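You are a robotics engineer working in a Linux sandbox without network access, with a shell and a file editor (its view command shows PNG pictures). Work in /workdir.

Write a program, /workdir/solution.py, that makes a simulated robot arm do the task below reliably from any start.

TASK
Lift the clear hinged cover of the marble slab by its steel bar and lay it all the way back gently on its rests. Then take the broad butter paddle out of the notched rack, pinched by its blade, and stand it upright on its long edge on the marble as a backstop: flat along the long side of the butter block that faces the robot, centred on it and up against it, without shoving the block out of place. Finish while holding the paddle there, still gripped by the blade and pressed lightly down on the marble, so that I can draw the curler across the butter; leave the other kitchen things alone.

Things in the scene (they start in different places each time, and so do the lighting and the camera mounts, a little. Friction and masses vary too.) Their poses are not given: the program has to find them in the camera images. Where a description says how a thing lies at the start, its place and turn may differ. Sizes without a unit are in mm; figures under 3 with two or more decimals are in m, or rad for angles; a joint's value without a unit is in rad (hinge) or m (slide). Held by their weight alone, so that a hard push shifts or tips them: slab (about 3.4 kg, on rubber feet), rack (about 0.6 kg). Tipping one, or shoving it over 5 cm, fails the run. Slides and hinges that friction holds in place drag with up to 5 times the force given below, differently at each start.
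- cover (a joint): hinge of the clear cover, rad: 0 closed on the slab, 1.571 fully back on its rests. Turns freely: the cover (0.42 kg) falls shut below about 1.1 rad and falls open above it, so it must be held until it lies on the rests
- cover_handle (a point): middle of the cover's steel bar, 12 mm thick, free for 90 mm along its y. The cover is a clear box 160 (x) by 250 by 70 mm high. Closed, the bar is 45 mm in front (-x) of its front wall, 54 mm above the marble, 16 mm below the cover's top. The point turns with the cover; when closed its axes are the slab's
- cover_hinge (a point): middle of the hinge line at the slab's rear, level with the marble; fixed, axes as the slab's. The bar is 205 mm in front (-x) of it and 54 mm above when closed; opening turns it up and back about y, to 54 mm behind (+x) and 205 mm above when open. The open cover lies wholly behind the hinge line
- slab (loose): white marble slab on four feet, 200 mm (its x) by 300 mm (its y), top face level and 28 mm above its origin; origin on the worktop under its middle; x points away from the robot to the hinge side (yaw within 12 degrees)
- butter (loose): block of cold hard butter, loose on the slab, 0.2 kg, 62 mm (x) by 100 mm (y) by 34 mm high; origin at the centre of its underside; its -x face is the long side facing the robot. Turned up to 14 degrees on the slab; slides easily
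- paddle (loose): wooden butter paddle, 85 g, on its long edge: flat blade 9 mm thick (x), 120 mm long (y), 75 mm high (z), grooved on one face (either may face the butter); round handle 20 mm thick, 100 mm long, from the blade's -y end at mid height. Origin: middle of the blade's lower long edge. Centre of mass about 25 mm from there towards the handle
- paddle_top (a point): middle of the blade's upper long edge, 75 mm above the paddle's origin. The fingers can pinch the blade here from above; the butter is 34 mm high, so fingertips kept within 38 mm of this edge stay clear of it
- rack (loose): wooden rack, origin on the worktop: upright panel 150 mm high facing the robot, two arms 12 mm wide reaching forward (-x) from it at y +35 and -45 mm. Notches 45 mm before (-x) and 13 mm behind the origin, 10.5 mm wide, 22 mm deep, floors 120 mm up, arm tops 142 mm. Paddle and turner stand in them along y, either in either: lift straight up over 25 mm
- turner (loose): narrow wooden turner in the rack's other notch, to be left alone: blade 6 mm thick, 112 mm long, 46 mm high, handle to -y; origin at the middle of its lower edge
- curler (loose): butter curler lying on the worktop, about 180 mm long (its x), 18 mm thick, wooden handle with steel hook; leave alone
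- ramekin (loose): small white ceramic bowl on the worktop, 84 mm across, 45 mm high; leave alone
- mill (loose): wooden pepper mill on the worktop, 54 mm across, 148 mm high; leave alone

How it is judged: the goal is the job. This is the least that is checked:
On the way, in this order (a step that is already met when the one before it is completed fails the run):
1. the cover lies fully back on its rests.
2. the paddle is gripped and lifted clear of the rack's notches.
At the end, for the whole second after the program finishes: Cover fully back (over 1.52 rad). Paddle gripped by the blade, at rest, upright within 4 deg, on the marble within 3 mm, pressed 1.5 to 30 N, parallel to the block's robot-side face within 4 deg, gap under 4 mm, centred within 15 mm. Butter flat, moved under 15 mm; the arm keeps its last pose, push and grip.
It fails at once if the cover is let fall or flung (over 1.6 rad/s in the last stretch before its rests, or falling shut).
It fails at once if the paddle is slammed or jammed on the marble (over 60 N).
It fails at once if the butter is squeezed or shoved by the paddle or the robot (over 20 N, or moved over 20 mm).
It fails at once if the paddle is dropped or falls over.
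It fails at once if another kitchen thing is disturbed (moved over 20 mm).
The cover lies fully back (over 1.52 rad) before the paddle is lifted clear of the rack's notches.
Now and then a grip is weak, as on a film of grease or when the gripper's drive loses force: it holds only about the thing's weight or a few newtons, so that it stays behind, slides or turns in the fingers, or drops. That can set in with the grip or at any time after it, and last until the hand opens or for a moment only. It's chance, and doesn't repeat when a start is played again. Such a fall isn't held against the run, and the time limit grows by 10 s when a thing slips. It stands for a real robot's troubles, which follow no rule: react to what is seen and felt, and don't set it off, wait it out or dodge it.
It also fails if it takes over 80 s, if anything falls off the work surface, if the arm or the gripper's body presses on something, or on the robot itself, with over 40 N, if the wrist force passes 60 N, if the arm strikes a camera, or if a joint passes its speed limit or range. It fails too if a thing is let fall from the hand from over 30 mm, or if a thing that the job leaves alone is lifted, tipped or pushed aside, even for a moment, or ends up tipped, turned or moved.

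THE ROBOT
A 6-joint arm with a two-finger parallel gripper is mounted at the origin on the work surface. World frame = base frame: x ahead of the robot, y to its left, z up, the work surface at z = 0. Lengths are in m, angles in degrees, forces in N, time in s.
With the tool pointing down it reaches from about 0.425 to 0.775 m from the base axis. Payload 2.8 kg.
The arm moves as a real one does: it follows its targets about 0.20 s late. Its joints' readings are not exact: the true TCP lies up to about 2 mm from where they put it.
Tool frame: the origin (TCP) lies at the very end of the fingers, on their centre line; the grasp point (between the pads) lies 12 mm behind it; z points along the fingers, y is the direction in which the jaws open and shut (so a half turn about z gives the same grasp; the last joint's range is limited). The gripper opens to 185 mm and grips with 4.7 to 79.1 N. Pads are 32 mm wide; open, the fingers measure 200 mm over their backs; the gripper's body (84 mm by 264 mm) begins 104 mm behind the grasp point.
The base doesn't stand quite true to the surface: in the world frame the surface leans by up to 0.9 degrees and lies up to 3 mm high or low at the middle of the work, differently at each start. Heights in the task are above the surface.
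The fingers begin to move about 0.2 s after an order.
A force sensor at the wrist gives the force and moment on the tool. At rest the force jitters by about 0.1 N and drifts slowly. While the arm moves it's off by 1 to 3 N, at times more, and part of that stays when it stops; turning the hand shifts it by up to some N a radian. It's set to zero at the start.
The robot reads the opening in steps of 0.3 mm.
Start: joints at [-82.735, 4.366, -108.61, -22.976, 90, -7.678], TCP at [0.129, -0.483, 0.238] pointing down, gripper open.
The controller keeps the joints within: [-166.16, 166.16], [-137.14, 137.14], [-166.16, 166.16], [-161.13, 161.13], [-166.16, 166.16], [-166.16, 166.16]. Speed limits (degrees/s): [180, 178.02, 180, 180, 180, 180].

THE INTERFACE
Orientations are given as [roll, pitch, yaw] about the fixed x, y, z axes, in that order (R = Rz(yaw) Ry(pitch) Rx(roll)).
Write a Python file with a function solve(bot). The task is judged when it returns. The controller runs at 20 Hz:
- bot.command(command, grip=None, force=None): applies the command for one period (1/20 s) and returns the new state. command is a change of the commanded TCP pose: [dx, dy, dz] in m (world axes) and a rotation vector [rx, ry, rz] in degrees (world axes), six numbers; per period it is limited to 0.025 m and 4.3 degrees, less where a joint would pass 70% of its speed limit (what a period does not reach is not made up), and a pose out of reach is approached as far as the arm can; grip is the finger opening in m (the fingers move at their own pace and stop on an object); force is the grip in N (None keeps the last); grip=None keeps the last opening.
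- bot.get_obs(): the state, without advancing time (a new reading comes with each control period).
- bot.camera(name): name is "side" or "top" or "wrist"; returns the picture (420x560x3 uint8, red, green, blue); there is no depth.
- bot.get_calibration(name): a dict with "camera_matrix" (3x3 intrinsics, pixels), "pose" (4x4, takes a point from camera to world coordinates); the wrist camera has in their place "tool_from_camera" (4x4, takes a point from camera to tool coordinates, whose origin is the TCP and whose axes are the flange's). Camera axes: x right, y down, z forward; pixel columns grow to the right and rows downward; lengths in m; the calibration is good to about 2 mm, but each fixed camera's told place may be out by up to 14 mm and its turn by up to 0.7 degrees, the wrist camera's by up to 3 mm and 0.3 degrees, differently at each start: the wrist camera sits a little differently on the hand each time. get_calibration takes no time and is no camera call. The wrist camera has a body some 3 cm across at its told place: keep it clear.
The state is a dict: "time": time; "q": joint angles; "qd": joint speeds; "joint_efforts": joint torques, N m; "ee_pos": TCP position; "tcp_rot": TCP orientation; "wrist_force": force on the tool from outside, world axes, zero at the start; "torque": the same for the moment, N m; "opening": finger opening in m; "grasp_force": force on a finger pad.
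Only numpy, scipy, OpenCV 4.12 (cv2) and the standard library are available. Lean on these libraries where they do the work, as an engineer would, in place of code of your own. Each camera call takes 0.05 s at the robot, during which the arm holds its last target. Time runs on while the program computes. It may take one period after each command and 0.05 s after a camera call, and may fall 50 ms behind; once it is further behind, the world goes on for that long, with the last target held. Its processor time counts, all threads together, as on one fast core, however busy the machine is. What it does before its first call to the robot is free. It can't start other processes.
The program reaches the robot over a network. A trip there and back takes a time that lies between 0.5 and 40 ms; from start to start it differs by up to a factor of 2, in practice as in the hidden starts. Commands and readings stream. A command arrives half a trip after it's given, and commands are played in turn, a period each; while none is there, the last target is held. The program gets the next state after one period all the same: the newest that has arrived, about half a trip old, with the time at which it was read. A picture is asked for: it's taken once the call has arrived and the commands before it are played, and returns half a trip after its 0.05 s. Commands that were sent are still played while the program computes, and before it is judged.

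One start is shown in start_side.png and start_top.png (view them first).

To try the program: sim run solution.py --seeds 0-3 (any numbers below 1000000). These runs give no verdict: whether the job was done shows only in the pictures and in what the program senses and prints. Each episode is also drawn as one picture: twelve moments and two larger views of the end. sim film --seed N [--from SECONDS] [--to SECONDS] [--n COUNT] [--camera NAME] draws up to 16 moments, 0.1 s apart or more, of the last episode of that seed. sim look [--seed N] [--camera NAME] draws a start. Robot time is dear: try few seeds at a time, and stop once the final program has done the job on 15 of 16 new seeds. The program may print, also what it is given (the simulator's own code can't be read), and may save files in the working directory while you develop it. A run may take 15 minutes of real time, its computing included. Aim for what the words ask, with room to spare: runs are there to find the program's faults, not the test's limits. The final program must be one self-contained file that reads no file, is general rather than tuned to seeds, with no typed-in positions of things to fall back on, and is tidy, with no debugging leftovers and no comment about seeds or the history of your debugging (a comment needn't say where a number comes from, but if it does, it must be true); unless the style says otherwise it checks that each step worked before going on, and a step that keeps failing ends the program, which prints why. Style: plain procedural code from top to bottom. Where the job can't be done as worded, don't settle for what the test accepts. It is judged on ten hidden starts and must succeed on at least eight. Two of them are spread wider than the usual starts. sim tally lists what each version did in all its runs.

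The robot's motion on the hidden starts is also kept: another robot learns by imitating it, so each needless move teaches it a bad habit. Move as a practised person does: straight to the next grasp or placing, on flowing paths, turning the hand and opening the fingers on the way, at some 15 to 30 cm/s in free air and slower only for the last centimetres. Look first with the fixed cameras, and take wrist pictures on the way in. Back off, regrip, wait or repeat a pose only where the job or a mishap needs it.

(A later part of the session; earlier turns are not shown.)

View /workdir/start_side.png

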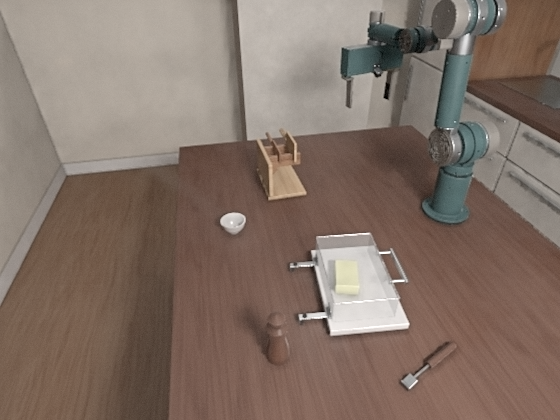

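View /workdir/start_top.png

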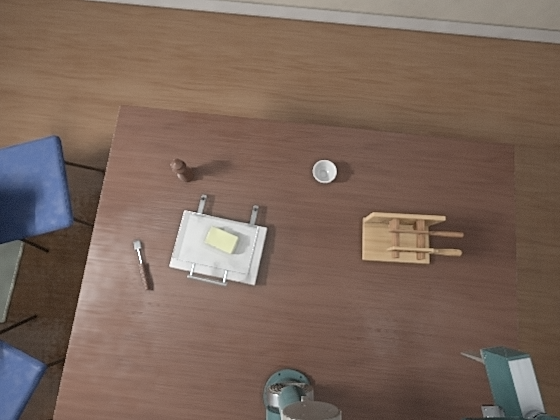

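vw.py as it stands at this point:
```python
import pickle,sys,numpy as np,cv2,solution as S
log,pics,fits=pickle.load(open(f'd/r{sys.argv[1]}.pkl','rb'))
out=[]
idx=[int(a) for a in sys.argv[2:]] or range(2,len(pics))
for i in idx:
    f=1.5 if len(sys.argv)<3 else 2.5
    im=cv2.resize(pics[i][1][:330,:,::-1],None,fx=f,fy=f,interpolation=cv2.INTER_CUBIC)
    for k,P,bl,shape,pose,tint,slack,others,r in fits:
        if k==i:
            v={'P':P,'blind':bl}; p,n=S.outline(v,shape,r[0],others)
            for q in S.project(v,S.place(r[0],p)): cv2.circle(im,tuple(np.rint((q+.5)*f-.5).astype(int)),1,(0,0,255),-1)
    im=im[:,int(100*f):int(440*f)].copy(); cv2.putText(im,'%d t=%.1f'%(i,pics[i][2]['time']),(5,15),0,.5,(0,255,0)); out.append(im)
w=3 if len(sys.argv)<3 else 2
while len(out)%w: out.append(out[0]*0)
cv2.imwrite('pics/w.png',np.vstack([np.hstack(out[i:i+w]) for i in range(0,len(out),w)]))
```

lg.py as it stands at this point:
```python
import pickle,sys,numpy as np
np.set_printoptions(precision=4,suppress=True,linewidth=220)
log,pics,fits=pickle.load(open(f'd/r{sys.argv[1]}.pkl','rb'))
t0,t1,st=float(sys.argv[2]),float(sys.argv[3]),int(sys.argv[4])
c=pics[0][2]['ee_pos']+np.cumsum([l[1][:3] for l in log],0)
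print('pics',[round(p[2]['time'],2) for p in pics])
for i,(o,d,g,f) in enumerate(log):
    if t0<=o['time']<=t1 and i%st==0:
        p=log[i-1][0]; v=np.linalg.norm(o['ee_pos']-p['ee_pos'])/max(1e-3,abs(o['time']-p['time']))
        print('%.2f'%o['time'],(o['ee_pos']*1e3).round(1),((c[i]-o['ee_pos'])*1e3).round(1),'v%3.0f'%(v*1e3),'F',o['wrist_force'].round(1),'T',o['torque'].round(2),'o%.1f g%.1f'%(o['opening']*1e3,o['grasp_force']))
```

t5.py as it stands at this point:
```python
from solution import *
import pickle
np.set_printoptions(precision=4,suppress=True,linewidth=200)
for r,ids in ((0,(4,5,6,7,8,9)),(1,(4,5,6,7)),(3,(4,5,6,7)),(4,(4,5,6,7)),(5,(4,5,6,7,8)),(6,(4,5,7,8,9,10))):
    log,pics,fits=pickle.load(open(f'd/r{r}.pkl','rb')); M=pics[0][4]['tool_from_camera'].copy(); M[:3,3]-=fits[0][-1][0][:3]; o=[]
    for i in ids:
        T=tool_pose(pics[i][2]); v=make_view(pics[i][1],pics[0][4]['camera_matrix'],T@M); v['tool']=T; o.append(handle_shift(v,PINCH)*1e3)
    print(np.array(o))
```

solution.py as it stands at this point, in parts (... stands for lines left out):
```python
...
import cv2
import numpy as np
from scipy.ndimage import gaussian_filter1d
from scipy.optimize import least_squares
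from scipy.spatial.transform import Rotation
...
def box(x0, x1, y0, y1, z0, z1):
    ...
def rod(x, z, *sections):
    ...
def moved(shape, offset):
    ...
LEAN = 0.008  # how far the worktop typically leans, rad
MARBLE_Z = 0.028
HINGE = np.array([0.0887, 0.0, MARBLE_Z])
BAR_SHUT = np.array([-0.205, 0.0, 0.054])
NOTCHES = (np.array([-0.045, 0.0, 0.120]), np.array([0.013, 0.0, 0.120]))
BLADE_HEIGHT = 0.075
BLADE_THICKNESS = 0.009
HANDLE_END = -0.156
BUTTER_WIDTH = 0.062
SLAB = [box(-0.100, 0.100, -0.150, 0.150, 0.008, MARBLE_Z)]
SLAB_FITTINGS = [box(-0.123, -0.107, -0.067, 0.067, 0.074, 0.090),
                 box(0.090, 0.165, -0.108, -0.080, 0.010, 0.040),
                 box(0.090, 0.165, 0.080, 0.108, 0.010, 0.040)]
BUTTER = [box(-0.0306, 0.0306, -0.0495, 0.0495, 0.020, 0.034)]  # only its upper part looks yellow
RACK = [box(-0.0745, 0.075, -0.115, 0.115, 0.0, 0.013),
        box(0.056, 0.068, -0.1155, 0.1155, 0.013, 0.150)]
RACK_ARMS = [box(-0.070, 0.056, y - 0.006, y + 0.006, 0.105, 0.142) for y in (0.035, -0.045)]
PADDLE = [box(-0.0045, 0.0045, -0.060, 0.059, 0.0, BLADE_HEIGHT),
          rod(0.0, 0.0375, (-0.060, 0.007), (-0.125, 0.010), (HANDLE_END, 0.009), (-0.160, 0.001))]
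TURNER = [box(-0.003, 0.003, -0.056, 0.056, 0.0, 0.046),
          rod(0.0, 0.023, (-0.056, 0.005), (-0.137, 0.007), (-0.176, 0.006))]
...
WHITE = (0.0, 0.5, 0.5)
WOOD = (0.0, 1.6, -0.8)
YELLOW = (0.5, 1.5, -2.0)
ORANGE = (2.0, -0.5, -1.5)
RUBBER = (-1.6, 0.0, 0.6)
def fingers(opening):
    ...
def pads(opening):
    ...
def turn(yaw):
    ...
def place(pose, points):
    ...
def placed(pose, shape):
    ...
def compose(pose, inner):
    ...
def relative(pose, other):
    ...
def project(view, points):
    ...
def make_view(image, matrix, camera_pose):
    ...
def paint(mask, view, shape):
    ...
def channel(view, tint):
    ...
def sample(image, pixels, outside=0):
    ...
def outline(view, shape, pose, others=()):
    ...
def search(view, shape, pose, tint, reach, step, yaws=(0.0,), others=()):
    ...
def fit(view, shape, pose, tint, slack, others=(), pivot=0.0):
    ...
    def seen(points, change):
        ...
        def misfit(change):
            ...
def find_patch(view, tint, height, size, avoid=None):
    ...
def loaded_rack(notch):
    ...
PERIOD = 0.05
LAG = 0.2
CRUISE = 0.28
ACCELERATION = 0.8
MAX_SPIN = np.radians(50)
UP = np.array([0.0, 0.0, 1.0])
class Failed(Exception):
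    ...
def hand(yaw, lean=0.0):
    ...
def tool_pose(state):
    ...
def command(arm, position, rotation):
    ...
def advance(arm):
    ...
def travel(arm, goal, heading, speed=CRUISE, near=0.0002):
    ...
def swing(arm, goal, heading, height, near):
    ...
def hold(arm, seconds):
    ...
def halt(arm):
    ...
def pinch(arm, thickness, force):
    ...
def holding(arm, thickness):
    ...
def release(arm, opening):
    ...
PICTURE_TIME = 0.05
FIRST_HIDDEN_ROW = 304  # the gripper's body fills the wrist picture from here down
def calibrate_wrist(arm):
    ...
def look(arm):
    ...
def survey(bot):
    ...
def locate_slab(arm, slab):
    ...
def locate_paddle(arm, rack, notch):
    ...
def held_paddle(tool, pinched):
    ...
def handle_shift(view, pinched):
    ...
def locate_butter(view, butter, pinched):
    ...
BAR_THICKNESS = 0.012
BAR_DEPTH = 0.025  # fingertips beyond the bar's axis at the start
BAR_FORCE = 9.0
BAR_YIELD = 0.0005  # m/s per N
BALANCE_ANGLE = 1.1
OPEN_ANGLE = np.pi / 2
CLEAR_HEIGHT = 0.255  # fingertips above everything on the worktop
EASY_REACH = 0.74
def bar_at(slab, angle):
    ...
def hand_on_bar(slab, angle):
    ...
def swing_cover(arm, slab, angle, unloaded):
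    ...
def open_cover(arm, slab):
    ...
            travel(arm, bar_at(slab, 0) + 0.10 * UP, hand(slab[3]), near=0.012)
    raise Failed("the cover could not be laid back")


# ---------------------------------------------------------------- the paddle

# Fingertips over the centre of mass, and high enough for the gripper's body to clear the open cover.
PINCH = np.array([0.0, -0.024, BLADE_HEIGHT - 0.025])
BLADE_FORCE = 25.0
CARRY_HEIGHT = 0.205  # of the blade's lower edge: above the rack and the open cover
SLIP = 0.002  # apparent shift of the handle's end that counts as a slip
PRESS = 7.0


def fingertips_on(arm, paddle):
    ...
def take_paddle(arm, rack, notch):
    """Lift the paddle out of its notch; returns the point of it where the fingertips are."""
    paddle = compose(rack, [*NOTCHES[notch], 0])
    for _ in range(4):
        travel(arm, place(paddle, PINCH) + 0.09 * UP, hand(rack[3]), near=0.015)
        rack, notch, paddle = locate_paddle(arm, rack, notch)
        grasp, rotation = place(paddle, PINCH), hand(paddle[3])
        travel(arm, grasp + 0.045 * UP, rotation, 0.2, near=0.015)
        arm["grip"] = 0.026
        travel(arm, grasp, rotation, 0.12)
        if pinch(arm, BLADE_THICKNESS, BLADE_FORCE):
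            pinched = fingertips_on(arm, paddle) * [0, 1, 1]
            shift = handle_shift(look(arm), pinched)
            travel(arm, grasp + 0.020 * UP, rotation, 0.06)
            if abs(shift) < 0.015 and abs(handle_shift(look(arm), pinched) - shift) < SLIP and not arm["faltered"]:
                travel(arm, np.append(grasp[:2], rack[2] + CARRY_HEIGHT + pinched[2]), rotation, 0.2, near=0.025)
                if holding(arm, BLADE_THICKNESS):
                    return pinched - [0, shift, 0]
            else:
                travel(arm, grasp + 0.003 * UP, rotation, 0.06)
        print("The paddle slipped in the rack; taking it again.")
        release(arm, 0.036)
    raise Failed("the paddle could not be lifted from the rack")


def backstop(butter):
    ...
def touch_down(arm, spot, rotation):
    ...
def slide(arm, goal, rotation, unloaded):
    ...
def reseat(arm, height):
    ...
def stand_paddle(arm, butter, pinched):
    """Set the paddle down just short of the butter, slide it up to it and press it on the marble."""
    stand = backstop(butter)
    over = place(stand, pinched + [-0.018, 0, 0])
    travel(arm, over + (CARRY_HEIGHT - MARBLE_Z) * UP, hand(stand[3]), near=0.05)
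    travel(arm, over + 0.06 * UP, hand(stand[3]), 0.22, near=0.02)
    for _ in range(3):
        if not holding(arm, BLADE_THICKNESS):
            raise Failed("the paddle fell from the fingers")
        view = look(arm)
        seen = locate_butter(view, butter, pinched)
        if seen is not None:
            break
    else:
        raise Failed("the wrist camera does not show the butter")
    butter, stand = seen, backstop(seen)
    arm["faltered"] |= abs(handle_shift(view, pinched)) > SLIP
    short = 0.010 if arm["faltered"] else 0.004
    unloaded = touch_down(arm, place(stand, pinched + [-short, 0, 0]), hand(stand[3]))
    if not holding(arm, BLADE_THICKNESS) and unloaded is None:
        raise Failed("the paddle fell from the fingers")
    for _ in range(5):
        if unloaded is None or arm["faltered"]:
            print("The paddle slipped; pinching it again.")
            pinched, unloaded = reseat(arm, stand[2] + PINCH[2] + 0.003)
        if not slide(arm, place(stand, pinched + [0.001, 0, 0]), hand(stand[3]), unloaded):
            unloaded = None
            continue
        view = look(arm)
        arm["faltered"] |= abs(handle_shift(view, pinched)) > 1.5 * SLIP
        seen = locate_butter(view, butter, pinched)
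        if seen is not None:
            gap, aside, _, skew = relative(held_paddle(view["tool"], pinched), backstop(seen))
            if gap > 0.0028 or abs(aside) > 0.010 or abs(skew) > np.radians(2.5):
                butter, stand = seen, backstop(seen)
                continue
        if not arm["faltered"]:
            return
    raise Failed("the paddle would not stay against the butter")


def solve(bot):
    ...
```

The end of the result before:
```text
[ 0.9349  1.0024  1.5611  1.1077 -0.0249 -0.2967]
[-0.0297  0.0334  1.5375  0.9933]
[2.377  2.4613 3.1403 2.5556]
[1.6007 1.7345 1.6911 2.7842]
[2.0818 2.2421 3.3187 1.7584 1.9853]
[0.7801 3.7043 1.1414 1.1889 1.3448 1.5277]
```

```bash
cd /workdir; sim run dev.py --seeds 5-12 | grep -v drawn
```

```text
seed 5: ran (21.97 s, 0.05 s of it while the program computed)
  peaks (forces smoothed over 0.04 s; joint_speed as a share of its limit): {'wrist_N': 24.7, 'joint_speed': 0.24}
  printed:
    0.2 survey [ 0.5457  0.2543 -0.     -0.0984] [ 0.0004 -0.0067  0.028  -0.2121] [ 0.475  -0.3204 -0.     -0.1389] 1 [0.95, 1.0, 0.88, 0.97]
    3.9 locate_slab [ 0.5454  0.2552 -0.001  -0.0876] [0.96]
    9.0 swing_cover True 1.567564074537269
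    12.2 locate_paddle [ 0.4803 -0.3277 -0.0048 -0.1357] 1 [ 0.0129 -0.      0.12    0.0003] [0.83, 0.94]
    13.7 handle_shift 0.8
    14.1 handle_shift 0.9
    17.3 locate_butter (array([-0.0004,  0.0002,  0.0001, -0.0048]), array([ 0.0154,  0.0004, -0.1159, -0.0067])) [1.0]
    17.3 handle_shift 0.9
    19.2 touch_down [-0.0003  0.0001  0.004 ] -0.5981432092307569
    20.1 slide True [-0.     -0.0004  0.004 ] 7.7
    20.2 handle_shift 0.1
    20.2 locate_butter (array([ 0.0014, -0.0041, -0.    , -0.0032]), array([ 0.0003, -0.0035, -0.004 , -0.0035])) [0.88]
    after [-0.183   0.1426  6.9752] [0. 0. 0.] 24.989629983901978
    lowgrip []
    log 10 maxF [(5.5, 14), (6.8, 25), (8.7, 12), (19.4, 16)]
seed 6: ran (20.82 s, 0.05 s of it while the program computed)
  peaks (forces smoothed over 0.04 s; joint_speed as a share of its limit): {'wrist_N': 17.47, 'joint_speed': 0.25}
  printed:
    0.2 survey [ 0.4782  0.2176  0.0001 -0.0473] [ 0.0244  0.0071  0.028  -0.0655] [ 0.646  -0.2024  0.      0.0594] 1 [1.0, 1.0, 0.81, 0.97]
    3.6 locate_slab [ 0.4833  0.2223  0.001  -0.0477] [0.98]
    8.8 swing_cover True 1.567564074537269
    11.7 locate_paddle [ 0.6488 -0.1992  0.0031  0.0544] 1 [ 0.0131 -0.0015  0.12    0.0015] [0.81, 0.69]
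    13.1 handle_shift -0.6
    13.5 handle_shift -0.6
    16.4 locate_butter (array([-0.0026, -0.0017,  0.0002, -0.011 ]), array([ 0.0122, -0.0008, -0.1158, -0.0132])) [1.0]
    16.4 handle_shift 0.3
    18.0 touch_down [-0.0004  0.      0.0056] -0.7871719682470797
    18.9 slide True [-0.0001 -0.0004  0.0055] 7.4
    19.0 handle_shift -0.1
    19.0 locate_butter (array([ 0.0011, -0.0033,  0.    ,  0.0073]), array([ 0.0001, -0.0032, -0.0055,  0.008 ])) [0.93]
    after [-0.8534 -0.566   6.7065] [ 0.0001 -0.      0.    ] 24.99043643474579
    lowgrip []
    log 8 maxF [(5.4, 16), (6.8, 18), (8.7, 16), (18.3, 19)]
seed 7: ran (21.35 s, 0.07 s of it while the program computed)
  peaks (forces smoothed over 0.04 s; joint_speed as a share of its limit): {'wrist_N': 24.91, 'joint_speed': 0.24}
  printed:
    0.2 survey [ 0.4919  0.2782  0.     -0.1047] [0.0064 0.0177 0.028  0.1656] [ 0.4579 -0.1944 -0.     -0.1158] 0 [0.99, 1.0, 1.0, 0.87]
    4.0 locate_slab [ 0.4938  0.2815  0.0006 -0.1081] [0.97]
    9.1 swing_cover True 1.565564074537269
    11.9 locate_paddle [ 0.4563 -0.1953 -0.0029 -0.1141] 0 [-0.0451 -0.0006  0.12    0.0002] [0.94, 0.94]
    13.4 handle_shift 1.1
    13.8 handle_shift 1.1
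    16.6 locate_butter (array([-0.0013, -0.    , -0.0001, -0.0066]), array([ 0.0141,  0.0018, -0.1166, -0.0065])) [1.0]
    16.6 handle_shift 0.2
    18.6 touch_down [-0.0005 -0.0003  0.0031] -0.6820653591739871
    19.4 slide True [ 0.0001 -0.0002  0.0032] 7.4
    19.6 handle_shift -0.3
    19.6 locate_butter (array([ 0.0016, -0.004 , -0.    ,  0.0012]), array([ 0.0005, -0.0039, -0.0032,  0.0021])) [0.93]
    after [-1.9496 -0.7886  7.0267] [ 0. -0. -0.] 24.994886219501495
    lowgrip []
    log 9 maxF [(5.8, 15), (6.8, 25), (9.0, 16), (18.8, 21)]
seed 8: ran (19.57 s, 0.06 s of it while the program computed)
  peaks (forces smoothed over 0.04 s; joint_speed as a share of its limit): {'wrist_N': 20.25, 'joint_speed': 0.23}
  printed:
    0.2 survey [0.5981 0.1418 0.0001 0.1107] [ 0.0203 -0.0052  0.028  -0.0473] [ 0.5812 -0.1914  0.     -0.1299] 0 [0.82, 1.0, 1.0, 0.87]
    3.4 locate_slab [ 0.5954  0.1491 -0.0042  0.1154] [0.98]
    8.4 swing_cover True 1.563564074537269
    10.9 locate_paddle [ 0.5806 -0.1842  0.0016 -0.1227] 0 [-0.045  -0.0021  0.12    0.    ] [0.91, 0.92]
    12.4 handle_shift -0.3
    12.8 handle_shift -0.2
    15.1 locate_butter (array([-0.0024, -0.0003,  0.0001, -0.012 ]), array([ 0.0134,  0.0015, -0.1149, -0.0121])) [1.0]
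    15.1 handle_shift -0.2
    16.8 touch_down [-0.0004  0.0001  0.0054] -0.6206280500440925
    17.7 slide True [0.     0.0001 0.0054] 7.2
    17.8 handle_shift 0.1
    17.8 locate_butter (array([ 0.0015, -0.0031, -0.    ,  0.0032]), array([ 0.0005, -0.0034, -0.0054,  0.0021])) [0.9]
    after [-2.1062  1.4498  6.6491] [0. 0. 0.] 25.00495344400406
    lowgrip []
    log 7 maxF [(6.0, 21), (6.0, 19), (8.3, 15), (17.0, 16)]
seed 9: ran (21.42 s, 0.06 s of it while the program computed)
  peaks (forces smoothed over 0.04 s; joint_speed as a share of its limit): {'wrist_N': 15.8, 'joint_speed': 0.23}
  printed:
    0.2 survey [ 0.6046  0.2253 -0.      0.1036] [0.0177 0.0212 0.028  0.1937] [ 0.4464 -0.3344  0.     -0.1855] 1 [0.93, 1.0, 0.81, 0.95]
    3.7 locate_slab [ 0.5905  0.2202 -0.0053  0.1147] [0.97]
    8.7 swing_cover True 1.563564074537269
    12.0 locate_paddle [ 0.4362 -0.3416  0.0043 -0.1864] 1 [0.0129 0.0022 0.12   0.0005] [0.78, 0.93]
    13.4 handle_shift 0.5
    13.8 handle_shift 0.5
    17.0 locate_butter (array([-0.0036, -0.0003, -0.    ,  0.0056]), array([ 0.0132,  0.0029, -0.1166,  0.0062])) [1.0]
    17.0 handle_shift 0.1
    18.7 touch_down [-0.0003 -0.0006  0.0058] -0.877827077201409
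    19.5 slide True [-0.0001  0.0002  0.0056] 7.7
    19.6 handle_shift 0.1
    19.6 locate_butter (array([0.0018, 0.0033, 0.    , 0.0039]), array([ 0.0009,  0.003 , -0.0056,  0.0022])) [0.96]
    after [-1.4824 -0.7645  6.8115] [0.0001 0.     0.    ] 24.99378651380539
    lowgrip []
    log 13 maxF [(5.5, 14), (6.6, 16), (8.7, 14), (18.9, 16)]
seed 10: ran (19.87 s)
  peaks (forces smoothed over 0.04 s; joint_speed as a share of its limit): {'wrist_N': 16.61, 'joint_speed': 0.24}
  printed:
    0.1 survey [ 0.5493  0.1676  0.     -0.1491] [ 0.0123 -0.0189  0.028   0.17  ] [ 0.5842 -0.1582  0.     -0.1039] 0 [0.99, 1.0, 1.0, 0.86]
    3.5 locate_slab [ 0.5503  0.1652 -0.0005 -0.1383] [0.97]
    8.7 swing_cover True 1.569564074537269
    10.9 locate_paddle [ 0.5877 -0.1633  0.0007 -0.0963] 0 [-0.045   0.0012  0.12    0.0001] [0.95, 1.0]
    12.4 handle_shift 0.7
    12.9 handle_shift 0.8
    15.1 locate_butter (array([-0.0018,  0.0008,  0.    , -0.0031]), array([ 0.0134,  0.0026, -0.1157, -0.0038])) [1.0]
    15.1 handle_shift -0.6
    17.0 touch_down [-0.0003  0.0001  0.0034] -0.7152847719744246
    18.0 slide True [ 0.0001 -0.0002  0.0033] 7.4
    18.1 handle_shift -0.1
    18.1 locate_butter (array([ 0.0015, -0.0041, -0.    ,  0.0015]), array([ 0.0004, -0.004 , -0.0033,  0.0017])) [0.93]
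    after [-1.8915 -0.3337  6.6598] [ 0. -0. -0.] 24.954103231430054
    lowgrip []
    log 11 maxF [(5.2, 15), (6.5, 17), (8.6, 15), (17.3, 18)]
seed 11: ran (21.04 s, 0.06 s of it while the program computed)
  peaks (forces smoothed over 0.04 s; joint_speed as a share of its limit): {'wrist_N': 22.59, 'joint_speed': 0.26}
  printed:
    0.2 survey [ 0.5025  0.2619 -0.     -0.1859] [ 0.003   0.0211  0.028  -0.1711] [ 0.5011 -0.1658  0.     -0.0421] 0 [1.0, 1.0, 0.98, 0.85]
    3.9 locate_slab [ 0.5184  0.2649 -0.0065 -0.1887] [0.98]
    9.1 swing_cover True 1.567564074537269
    11.8 locate_paddle [ 0.5139 -0.1688 -0.0005 -0.0457] 0 [-0.0451 -0.0004  0.12   -0.0004] [0.87, 0.96]
    13.2 handle_shift 1.4
    13.6 handle_shift 1.6
    16.4 locate_butter (array([-0.0007, -0.0025, -0.0002,  0.0053]), array([ 0.0138, -0.0017, -0.1183,  0.0028])) [1.0]
    16.4 handle_shift 0.7
    18.2 touch_down [-0.0005  0.0006  0.0042] -0.48831886388857615
    19.1 slide True [ 0.0001 -0.0006  0.0043] 7.9
    19.2 handle_shift 0.1
    19.2 locate_butter (array([ 0.0015, -0.0044, -0.    ,  0.0017]), array([ 0.0002, -0.0039, -0.0043,  0.0012])) [0.95]
    after [-2.6869  0.9829  7.4776] [0. 0. 0.] 24.99205470085144
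    lowgrip []
    log 14 maxF [(5.5, 14), (6.8, 23), (9.1, 16), (18.5, 17)]
seed 12: ran (20.97 s, 0.05 s of it while the program computed)
  peaks (forces smoothed over 0.04 s; joint_speed as a share of its limit): {'wrist_N': 22.5, 'joint_speed': 0.26}
  printed:
    0.2 survey [ 0.5848  0.2091  0.     -0.1342] [ 0.0075 -0.0132  0.028  -0.1924] [ 0.4945 -0.2134 -0.     -0.0435] 1 [0.86, 1.0, 0.86, 0.97]
    3.8 locate_slab [ 0.584   0.2007 -0.0004 -0.1277] [0.98]
    8.7 swing_cover True 1.563564074537269
    11.4 locate_paddle [ 0.496  -0.2243  0.0026 -0.0473] 1 [0.0128 0.0039 0.12   0.0004] [0.79, 0.92]
    12.9 handle_shift -1.2
    13.4 handle_shift -1.0
    16.0 locate_butter (array([-0.0006, -0.0017, -0.    ,  0.0108]), array([ 0.012 ,  0.0016, -0.1183,  0.0132])) [1.0]
    16.0 handle_shift 0.9
    18.2 touch_down [-0.0002  0.0002  0.0008] -0.5921049688877995
    19.1 slide True [-0.     -0.0003  0.0008] 7.2
    19.2 handle_shift 0.6
    19.2 locate_butter (array([ 0.0012, -0.004 , -0.    , -0.0008]), array([ 0.0001, -0.0037, -0.0008, -0.0014])) [0.92]
    after [-1.6943  1.5968  6.8345] [ 0. -0.  0.] 24.960172176361084
    lowgrip []
    log 12 maxF [(5.3, 22), (6.5, 23), (8.7, 16), (18.4, 17)]
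8 run
```

```bash
cd /workdir; cat > t6.py <<'E'
from solution import *
import pickle
np.set_printoptions(precision=2,suppress=True,linewidth=200)
for r in range(3,15):
    log,pics,fits=pickle.load(open(f'd/r{r}.pkl','rb'))
    k,P,bl,shape,pose,tint,slack,others,res=[f for f in fits if f[0]>2 and len(f[3])>5][0]
    v={'P':P,'blind':bl,'image':pics[k][1].astype(np.float32)}; o=[]
    for n in (0,1):
        g=search(v,loaded_rack(n),res[0]+[.02,-.02,0,.02],WOOD,.032,.004)
        f,q=fit(v,loaded_rack(n),g,WOOD,slack,pivot=.15)
        p,q2=fit(v,PADDLE,compose(f,[*NOTCHES[n],0]),WOOD,[.001,.01,.0002,.002],placed(f,RACK+RACK_ARMS),.03)
        o+=[np.array([q,q2]),(f-res[0])*1e3]
    print(r,round(fits[0][-1][1],2),fits[0][-1][0]*1e3,*o)
E
python3 t6.py; python3 vw.py 8 3 6; sed -i 's/BLADE_HEIGHT - 0.025\])/BLADE_HEIGHT - 0.027])/; s/PINCH\[2\] + 0.003)/PINCH[2] + 0.004)/' solution.py
cat > inject.py <<'E'
st={'n':0,'t':{}}
c0=B.command
def command(s,c,grip=None,force=None):
    o=dict(c0(s,c,grip,force)); t=st['t']; z=o['ee_pos'][2]
    bar=grip==0 and force==S['BAR_FORCE']; pad=grip==0 and force==S['BLADE_FORCE'] and o['grasp_force']>20
    if bar and z>0.066 and 'a' not in t: t['a']=o['time']; o['opening']=0.
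    elif bar and 'a' in t and 'b' not in t and z>0.2 and abs(o['qd']).max()<6 and np.linalg.norm(c[:3])<0.002: t['b']=o['time']; o['opening']=0.
    elif pad and z>0.25 and 'c' not in t: t['c']=o['time']; o['grasp_force']=2.
    elif pad and 'c' in t and 'd' not in t and z<0.09 and o['wrist_force'][2]>5 and any(l[2]==0.018 for l in log): t['d']=o['time']; o['grasp_force']=2.
    return o
B.command=command
E
sim run dev.py --seeds 13-14; mv inject.py inject.off
```

View /workdir/pics/w.png

```text
3 0.96 [ 1.45  1.21 -2.51 -0.2 ] [0.91 0.94] [ 0.02 -0.1  -0.3  -0.21] [0.74 0.48] [ 0.75 -0.5  -2.55  2.12]
4 0.94 [-0.06 -0.84 -1.41 -0.22] [0.85 0.98] [-0.04  0.05  0.2   0.26] [0.67 0.38] [ 2.73 -2.25 -7.29  4.05]
5 0.96 [ 2.    1.39  1.05 -0.32] [0.94 0.98] [-0.04 -0.09  0.22  0.33] [0.65 0.47] [ 0.18 -0.83 -0.58  1.91]
6 0.94 [-0.94  1.76 -0.53  0.12] [0.45 0.22] [ 0.01  0.   -0.18  5.83] [0.87 0.94] [-0.02  0.05 -0.18 -0.01]
7 0.96 [ 0.4   0.32 -1.54  0.21] [0.88 0.92] [-0.    0.21  0.18  0.46] [0.66 0.45] [ 0.55  0.41 -1.42  1.47]
8 0.96 [ 0.91  2.06 -3.23 -0.18] [0.52 0.26] [-0.24  1.8   1.32 -0.9 ] [0.82 0.61] [-0.05  0.01  0.23  0.87]
9 0.96 [ 1.    0.69 -1.88 -0.21] [0.93 0.94] [ 0.02 -0.1  -0.18 -0.07] [0.74 0.48] [ 0.58 -0.19 -1.7   2.4 ]
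10 0.98 [3.44 1.89 0.28 0.01] [0.48 0.27] [-0.01  0.07 -0.22  9.34] [0.85 0.98] [ 0.02 -0.06 -0.21 -0.24]
11 0.94 [-0.44 -0.87  0.58 -0.26] [0.94 1.  ] [ 0.02 -0.   -0.03 -0.02] [0.68 0.48] [ 0.51 -0.69 -1.68  1.2 ]
12 0.96 [ 1.98  0.68 -2.6  -0.05] [0.58 0.23] [-0.12 -0.77 -0.51 12.6 ] [0.79 0.92] [ 0.05  0.04  0.25 -0.27]
13 0.94 [ 1.35  2.56 -1.59 -0.11] [0.57 0.27] [-0.27  0.08 -0.8   8.55] [0.79 0.93] [ 0.05  0.11  0.1  -0.14]
14 0.93 [-1.03  2.51 -0.17  0.04] [0.87 0.94] [-0.01  0.13  0.04  0.11] [0.66 0.44] [ 0.9   0.73 -2.66  3.69]
seed 13: ran (31.13 s)
  peaks (forces smoothed over 0.04 s; joint_speed as a share of its limit): {'wrist_N': 26.59, 'joint_speed': 0.25}
  printed:
    0.1 survey [ 0.6125  0.1855  0.0001 -0.0986] [ 0.0015  0.0225  0.028  -0.231 ] [ 0.5539 -0.3356  0.      0.0399] 1 [0.94, 1.0, 0.88, 0.94]
    3.6 locate_slab [ 0.5985  0.175  -0.0032 -0.094 ] [0.97]
    5.7 swing_cover False 0.03750000000000002
    The bar is not in the hand; taking it again.
    6.8 locate_slab [ 0.5971  0.1746 -0.0014 -0.0922] [0.95]
    11.5 swing_cover False 1.547564074537269
    The bar is not in the hand; taking it again.
    14.0 swing_cover True 1.5727963267948966
    16.9 locate_paddle [ 0.5434 -0.3458  0.0003  0.0387] 1 [ 0.0129 -0.0017  0.12    0.0002] [0.86, 0.96]
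    18.4 handle_shift -0.9
    18.9 handle_shift -0.8
    22.1 locate_butter (array([-0.0031, -0.0003,  0.    , -0.0153]), array([ 0.0109,  0.0019, -0.1178, -0.0158])) [0.98]
    22.1 handle_shift 0.1
    25.1 touch_down [ 0.0004 -0.0001  0.0043] -0.9476281468116987
    The paddle slipped; pinching it again.
    26.2 handle_shift 1.6
    27.0 slide False [-0.0002  0.0005  0.0053] 5.7
    The paddle slipped; pinching it again.
    28.0 handle_shift 2.4
    29.2 slide True [ 0.0001 -0.0001  0.0045] 5.8
    29.3 handle_shift 0.1
    29.3 locate_butter (array([ 0.0031, -0.0037, -0.    , -0.0018]), array([ 0.0019, -0.0036, -0.0045, -0.0019])) [0.93]
    after [0.222  1.7849 5.7769] [ 0. -0. -0.] 24.99479502439499
    lowgrip []
    log 16 maxF [(5.1, 17), (9.7, 26), (10.0, 12), (14.0, 17), (14.1, 18), (25.1, 8)]
seed 14: ran (21.92 s)
  peaks (forces smoothed over 0.04 s; joint_speed as a share of its limit): {'wrist_N': 24.26, 'joint_speed': 0.38}
  printed:
    0.1 survey [0.5952 0.1173 0.     0.1538] [0.0151 0.003  0.028  0.1083] [ 0.6318 -0.1975  0.     -0.1742] 0 [0.9, 1.0, 0.97, 0.84]
    3.2 locate_slab [ 0.599   0.1041 -0.0021  0.1472] [0.98]
    5.2 swing_cover False 0.02250000000000002
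    The bar is not in the hand; taking it again.
    6.3 locate_slab [ 0.5985  0.1042 -0.0014  0.1462] [0.97]
    11.0 swing_cover False 1.547564074537269
    The bar is not in the hand; taking it again.
    The bar is not in the hand; taking it again.
    15.8 locate_slab [ 0.5949  0.1015 -0.0039  0.1507] [1.0]
    The bar is not in the hand; taking it again.
    Stopped: the cover could not be laid back
    after [ 0.2771 -0.0965  0.1697] [ 0.042   0.0086 -0.0043] 0.0
    lowgrip [(17.42, 0.0), (17.47, 0.0), (17.52, 0.0), (17.57, 0.0), (17.62, 0.0), (17.67, 0.0), (17.72, 0.0), (17.77, 0.0)]
    log 15 maxF [(4.7, 20), (8.0, 13), (9.2, 25), (11.1, 19), (13.0, 22)]
seed 13 drawn, picture: /workdir/pics/film_31_13.png
seed 14 drawn, picture: /workdir/pics/film_31_14.png
2 run
```

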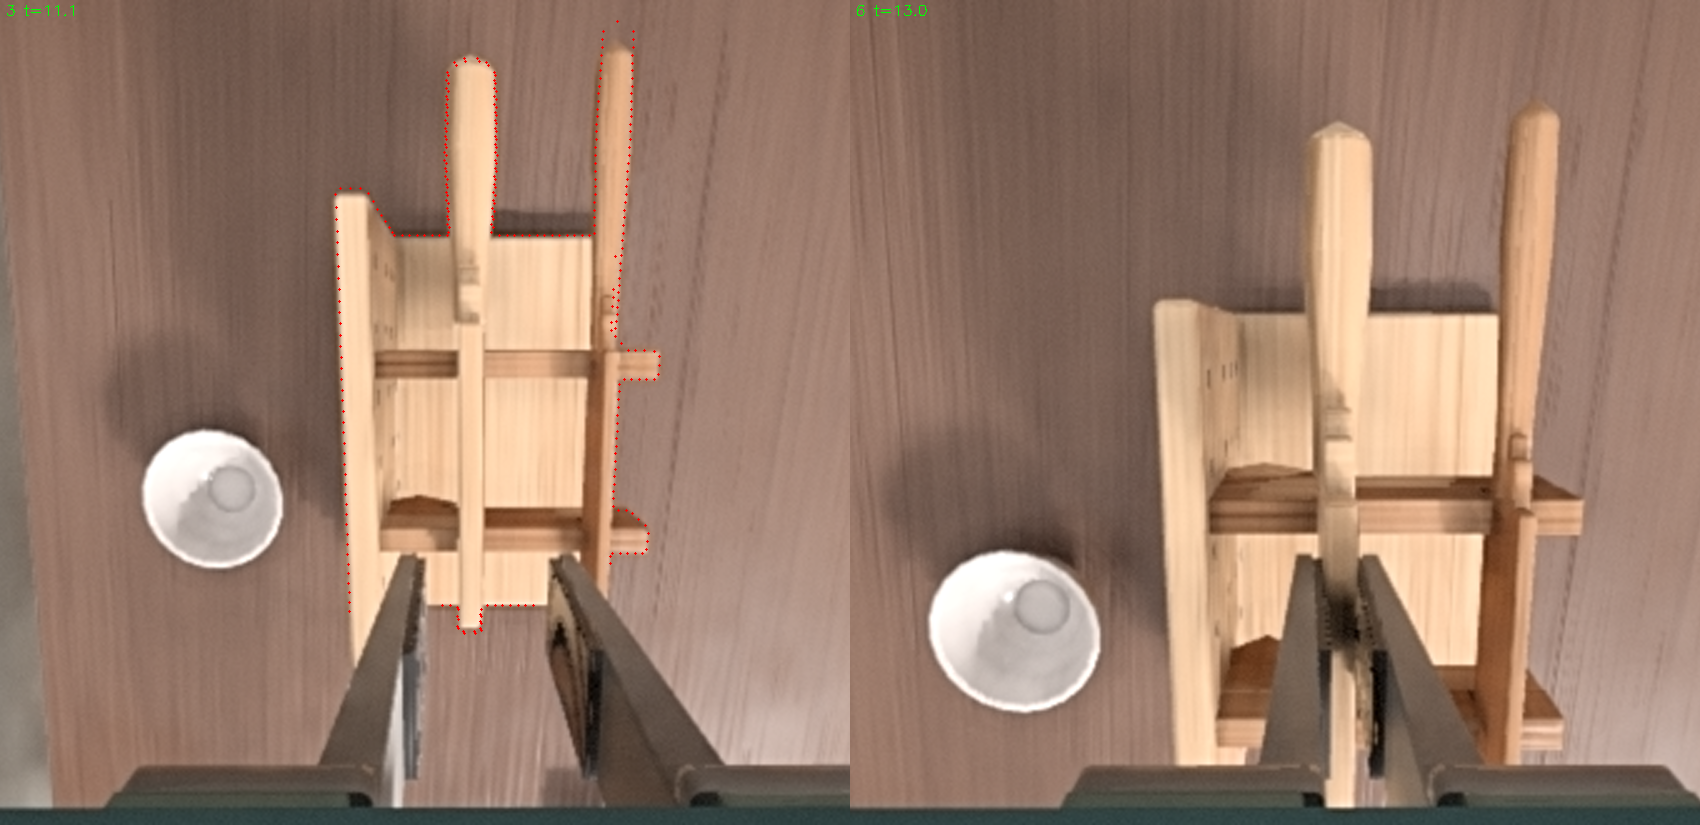

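```bash
cd /workdir; python3 lg.py 15 10.8 14 2;  python3 lg.py 15 4.3 5.4 1; python3 lg.py 15 7.2 8 1
```

```text
pics [0.0, 0.05, 3.01, 6.16, 15.61]
10.86 [732.1 121.5 216.3] [ 6.5  3.3 -0.3] v 48 F [-0.7  6.  -4.6] T [1.37 0.43 0.11] o11.9 g9.0
10.96 [734.9 121.9 215.6] [ 4.4  3.  -0.1] v 24 F [-1.1  5.7 -4.4] T [1.32 0.5  0.1 ] o11.9 g9.0
11.06 [735.5 122.  215.5] [-0.6 -0.1  0.2] v  2 F [-18.1   2.9   3.5] T [0.67 4.25 0.07] o11.9 g9.0
11.16 [735.2 122.  215.4] [-0.3 -0.1  0.2] v  5 F [-7.8  4.3  3.5] T [0.99 1.85 0.1 ] o11.9 g9.0
11.26 [735.  121.6 215.4] [-0.   0.3  0.2] v  8 F [-0.1 -0.2 -0.1] T [-0.04  0.06  0.01] o15.9 g0.0
11.36 [734.7 121.6 215.3] [0.1 0.3 2.3] v  1 F [-0.  -0.1 -0. ] T [-0.01  0.06 -0.01] o31.2 g0.0
11.46 [734.7 121.6 216.1] [-0.2  0.2 11.5] v 13 F [-0.1  0.2 -0.3] T [0.01 0.06 0.  ] o35.3 g0.0
11.56 [733.1 121.5 218.5] [ 0.7  0.2 25.5] v 41 F [-0.3 -0.  -1.8] T [-0.01  0.08 -0.  ] o35.9 g0.0
11.66 [732.8 121.5 229.7] [ 0.6  0.2 32.2] v134 F [ 0.   0.7 -0.5] T [0.01 0.06 0.  ] o35.9 g0.0
11.76 [733.3 121.5 245.9] [ 0.   0.3 26.6] v167 F [ 0.1 -0.1  0.4] T [-0.    0.05 -0.01] o35.9 g0.0
11.86 [733.9 121.5 261. ] [-0.2  0.6 14. ] v140 F [0.1 0.7 0.5] T [0.01 0.06 0.  ] o35.9 g0.0
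11.96 [734.3 121.6 270.2] [ 0.1  1.  -0.6] v 74 F [0.3 0.3 0.7] T [-0.    0.06 -0.  ] o28.1 g0.0
12.06 [734.6 121.6 272.7] [  0.7   1.4 -14.8] v  9 F [-0.3  0.1  0. ] T [-0.    0.09 -0.01] o26.2 g0.0
12.16 [735.5 121.7 270.8] [  0.6   1.9 -24.9] v 35 F [-0.3  0.3  1.8] T [-0.01  0.06  0.01] o25.9 g0.0
12.26 [736.2 121.7 260.7] [  0.8   2.3 -26.8] v121 F [0.  0.8 0.3] T [-0.01  0.06  0.01] o25.9 g0.0
12.36 [736.5 121.8 247.9] [  1.3   2.7 -25.1] v126 F [0.1 0.4 0.1] T [0.   0.05 0.  ] o25.9 g0.0
12.46 [737.3 121.8 236.2] [  1.    2.9 -19.5] v113 F [ 0.2  0.2 -0.4] T [-0.    0.06 -0.01] o25.9 g0.0
12.56 [737.7 121.8 226.5] [ 0.6  2.9 -9.8] v 90 F [ 0.4 -0.1 -0.8] T [-0.01  0.06  0.  ] o25.9 g0.0
12.66 [738.  121.8 220.9] [ 0.3  2.9 -4.2] v 44 F [-0.  -0.  -0.5] T [-0.    0.06 -0.  ] o25.9 g0.0
12.76 [738.4 122.2 219.3] [-0.2  2.6  1.6] v 12 F [ 0.3  0.3 -0.3] T [-0.    0.06  0.  ] o19.7 g0.0
12.86 [738.1 122.2 219.1] [0.2 2.6 1.8] v  4 F [-17.5  -3.7   5.4] T [-0.99  4.28  0.04] o17.2 g9.0
12.96 [737.7 122.1 218.9] [0.5 2.6 2. ] v  4 F [-18.1  -4.2  12.1] T [-1.03  4.32  0.05] o16.2 g9.0
13.06 [737.6 122.1 219. ] [0.7 2.6 2. ] v  2 F [-18.1  -4.2  11.5] T [-1.05  4.33  0.05] o15.9 g9.0
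13.16 [737.5 122.1 218.9] [0.8 2.6 2. ] v  1 F [-17.9  -4.2  11.4] T [-1.05  4.33  0.05] o15.9 g9.0
13.26 [737.4 122.1 218.9] [0.9 2.6 2. ] v  1 F [-17.9  -4.2  11.3] T [-1.06  4.32  0.04] o15.6 g9.0
13.36 [737.4 122.1 218.9] [0.9 2.6 2. ] v  1 F [-18.   -4.2  11.3] T [-1.06  4.31  0.05] o15.6 g9.0
13.46 [737.4 122.1 218.9] [0.9 2.7 2. ] v  1 F [-18.   -4.2  11.1] T [-1.05  4.3   0.05] o15.6 g9.0
13.56 [737.4 122.1 218.9] [0.9 2.6 2. ] v  0 F [-18.2  -4.3  11.2] T [-1.06  4.32  0.05] o15.6 g9.0
13.66 [737.4 122.1 218.9] [0.9 2.6 2. ] v  0 F [-18.1  -4.2  11.1] T [-1.05  4.32  0.05] o15.6 g9.0
13.76 [737.5 122.4 219. ] [0.7 2.3 1.9] v  5 F [-0.1  0.2 -0. ] T [0.01 0.04 0.  ] o27.5 g0.0
13.86 [738.  122.9 220. ] [-0.   1.8  6.9] v 16 F [ 0.2 -0.3  0.1] T [-0.    0.02 -0.01] o34.9 g0.0
13.96 [737.8 123.2 221.9] [-0.3  1.4 19. ] v 23 F [ 0.2  0.1 -0.6] T [0.01 0.05 0.01] o35.9 g0.0
pics [0.0, 0.05, 3.01, 6.16, 15.61]
4.31 [483.9  89.5  62.6] [ 0.1 -2.6 -7.7] v 85 F [ 0.2  0.  -1.1] T [0.01 0.   0.01] o25.9 g0.0
4.36 [483.7  89.3  59.8] [ 0.3 -2.3 -4.9] v 57 F [ 0.2  0.5 -0.9] T [0.   0.01 0.01] o25.9 g0.0
4.41 [483.8  88.8  58.2] [ 0.2 -1.8 -3.3] v 34 F [-0.1  0.3 -1. ] T [-0.01 -0.01 -0.  ] o25.9 g0.0
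4.46 [484.   88.3  57.4] [-0.  -1.3 -0.5] v 18 F [ 0.1  0.2 -0.3] T [0.01 0.   0.  ] o22.8 g0.0
4.51 [484.1  87.9  57.2] [-0.1 -0.9  1. ] v  9 F [ 0.1  0.2 -0.1] T [ 0.   -0.   -0.01] o19.7 g0.0
4.56 [484.2  87.6  57.2] [-0.2 -0.6  1. ] v  7 F [-0.2  0.2  0. ] T [0.01 0.01 0.01] o17.2 g0.0
4.61 [484.2  87.3  57.2] [-0.2 -0.3  1. ] v  6 F [-0.2  0.1 -0. ] T [0.01 0.02 0.  ] o15.3 g0.0
4.66 [484.2  87.1  57.2] [-0.2 -0.1  0.9] v  4 F [-5.   0.6  0.5] T [ 0.12  1.18 -0.02] o13.1 g2.6
4.71 [483.4  87.   57. ] [0.6 0.  1.2] v 18 F [-16.9  -1.   11.5] T [-0.28  3.9  -0.04] o11.2 g8.3
4.76 [483.2  86.9  57.2] [0.7 0.1 1.6] v  6 F [-6.7  0.6 -0.9] T [ 0.08  1.6  -0.05] o10.9 g9.0
4.81 [483.2  86.9  57.3] [0.8 0.1 2.6] v  3 F [-3.5  1.6 -1.9] T [ 0.27  0.86 -0.04] o10.9 g9.0
4.86 [483.2  86.9  57.5] [1.2 0.1 3.9] v  5 F [ 1.8  2.5 -3.4] T [ 0.48 -0.34 -0.03] o10.9 g9.0
4.91 [483.2  86.9  58.2] [1.7 0.2 5.4] v 13 F [11.5  4.3 -6.3] T [ 0.91 -2.59 -0.03] o10.9 g9.0
4.96 [483.6  86.9  59.4] [2.4 0.4 6.7] v 25 F [13.7  5.4 -6.7] T [ 1.19 -3.15 -0.02] o10.9 g9.0
5.01 [484.   87.   60.8] [3.2 0.5 8.3] v 30 F [13.6  6.2 -6.7] T [ 1.41 -3.12 -0.  ] o10.9 g9.0
5.06 [484.5  87.   62.5] [ 4.2  0.6 10.1] v 35 F [13.5  7.  -7.1] T [ 1.66 -3.   -0.  ] o10.9 g9.0
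5.11 [485.1  87.1  64.6] [ 5.3  0.8 12.2] v 42 F [13.1  7.5 -6.7] T [ 1.7  -2.77  0.01] o10.9 g9.0
5.16 [485.8  87.3  66.9] [ 6.5  1.  14.3] v 50 F [11.2  8.  -6.8] T [ 1.8  -2.47 -0.01] o10.9 g9.0
5.21 [486.7  87.4  69.8] [-0.9 -0.1 -2.8] v 60 F [ 8.2  8.6 -5.8] T [ 1.88 -1.84  0.  ] o10.9 g9.0
5.26 [487.7  87.5  72.3] [-1.9 -0.2 -5.4] v 55 F [-4.5  7.2  0.6] T [ 1.63  1.19 -0.07] o10.9 g9.0
5.31 [487.8  87.5  72.6] [-2.  -0.2 -5.6] v  5 F [-0.1  8.  -3.6] T [ 1.77  0.09 -0.07] o10.9 g9.0
5.36 [487.8  87.5  72.3] [-2.  -0.2 -5.4] v  5 F [-1.5  7.5 -1.8] T [ 1.69  0.47 -0.05] o10.9 g9.0
pics [0.0, 0.05, 3.01, 6.16, 15.61]
7.21 [485.3  86.7 102.1] [ -1.9   0.5 -26.1] v121 F [0.2 0.2 0.1] T [0.01 0.01 0.01] o26.2 g0.0
7.26 [485.4  86.7  96.1] [ -1.9   0.5 -26.1] v121 F [ 0.1 -0.2  0. ] T [0.   0.   0.01] o26.2 g0.0
7.31 [485.4  86.7  90. ] [ -2.    0.5 -25.9] v122 F [-0.4  0.2  0.3] T [0.01 0.01 0.  ] o25.9 g0.0
7.36 [485.4  86.6  84. ] [ -2.    0.6 -24.4] v121 F [0.1 0.3 0.3] T [0.01 0.   0.01] o25.9 g0.0
7.41 [485.4  86.7  78. ] [ -1.9   0.6 -21.5] v120 F [ 0.5 -0.3  0. ] T [ 0.   -0.01 -0.  ] o25.9 g0.0
7.46 [485.1  86.6  72.3] [ -1.7   0.6 -16.9] v114 F [-0.2  0.3 -0.1] T [ 0.02 -0.01 -0.  ] o25.9 g0.0
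7.51 [484.8  86.6  67.3] [ -1.3   0.6 -11.7] v101 F [-0.2  0.  -0.5] T [0.01 0.01 0.02] o25.9 g0.0
7.56 [484.4  86.6  63.4] [-0.9  0.6 -7.8] v 79 F [-0.2  0.1 -1. ] T [ 0.01  0.   -0.  ] o25.9 g0.0
7.61 [484.2  86.6  60.8] [-0.7  0.6 -5.2] v 51 F [-0.4  0.5 -0.8] T [ 0.01 -0.01  0.01] o25.9 g0.0
7.66 [484.1  86.6  59.3] [-0.7  0.6 -3.7] v 30 F [-0.2  0.3 -0.7] T [ 0.  0. -0.] o25.9 g0.0
7.71 [484.2  86.6  58.6] [-0.7  0.6 -1. ] v 15 F [ 0.3 -0.  -0.5] T [ 0.02  0.   -0.01] o22.8 g0.0
7.76 [484.1  86.6  58.2] [-0.6  0.6  1.1] v  9 F [ 0.1  0.2 -0.3] T [ 0.01 -0.01  0.  ] o19.7 g0.0
7.81 [484.1  86.6  58.2] [-0.6  0.6  1.1] v  1 F [-0.   0.1 -0.2] T [0.   0.02 0.  ] o17.2 g0.0
7.86 [484.1  86.6  58.2] [-0.6  0.6  1.1] v  0 F [-0.1  0.1 -0.3] T [ 0.01  0.   -0.01] o15.3 g0.0
7.91 [484.2  86.6  58.4] [-0.7  0.6  0.9] v  6 F [-0.4  0.1  0.1] T [-0.    0.08  0.02] o13.1 g0.3
7.96 [483.4  86.5  58.3] [0.1 0.7 1. ] v 16 F [-10.9  -1.3   6.9] T [-0.39  2.56 -0.01] o11.2 g5.3
```

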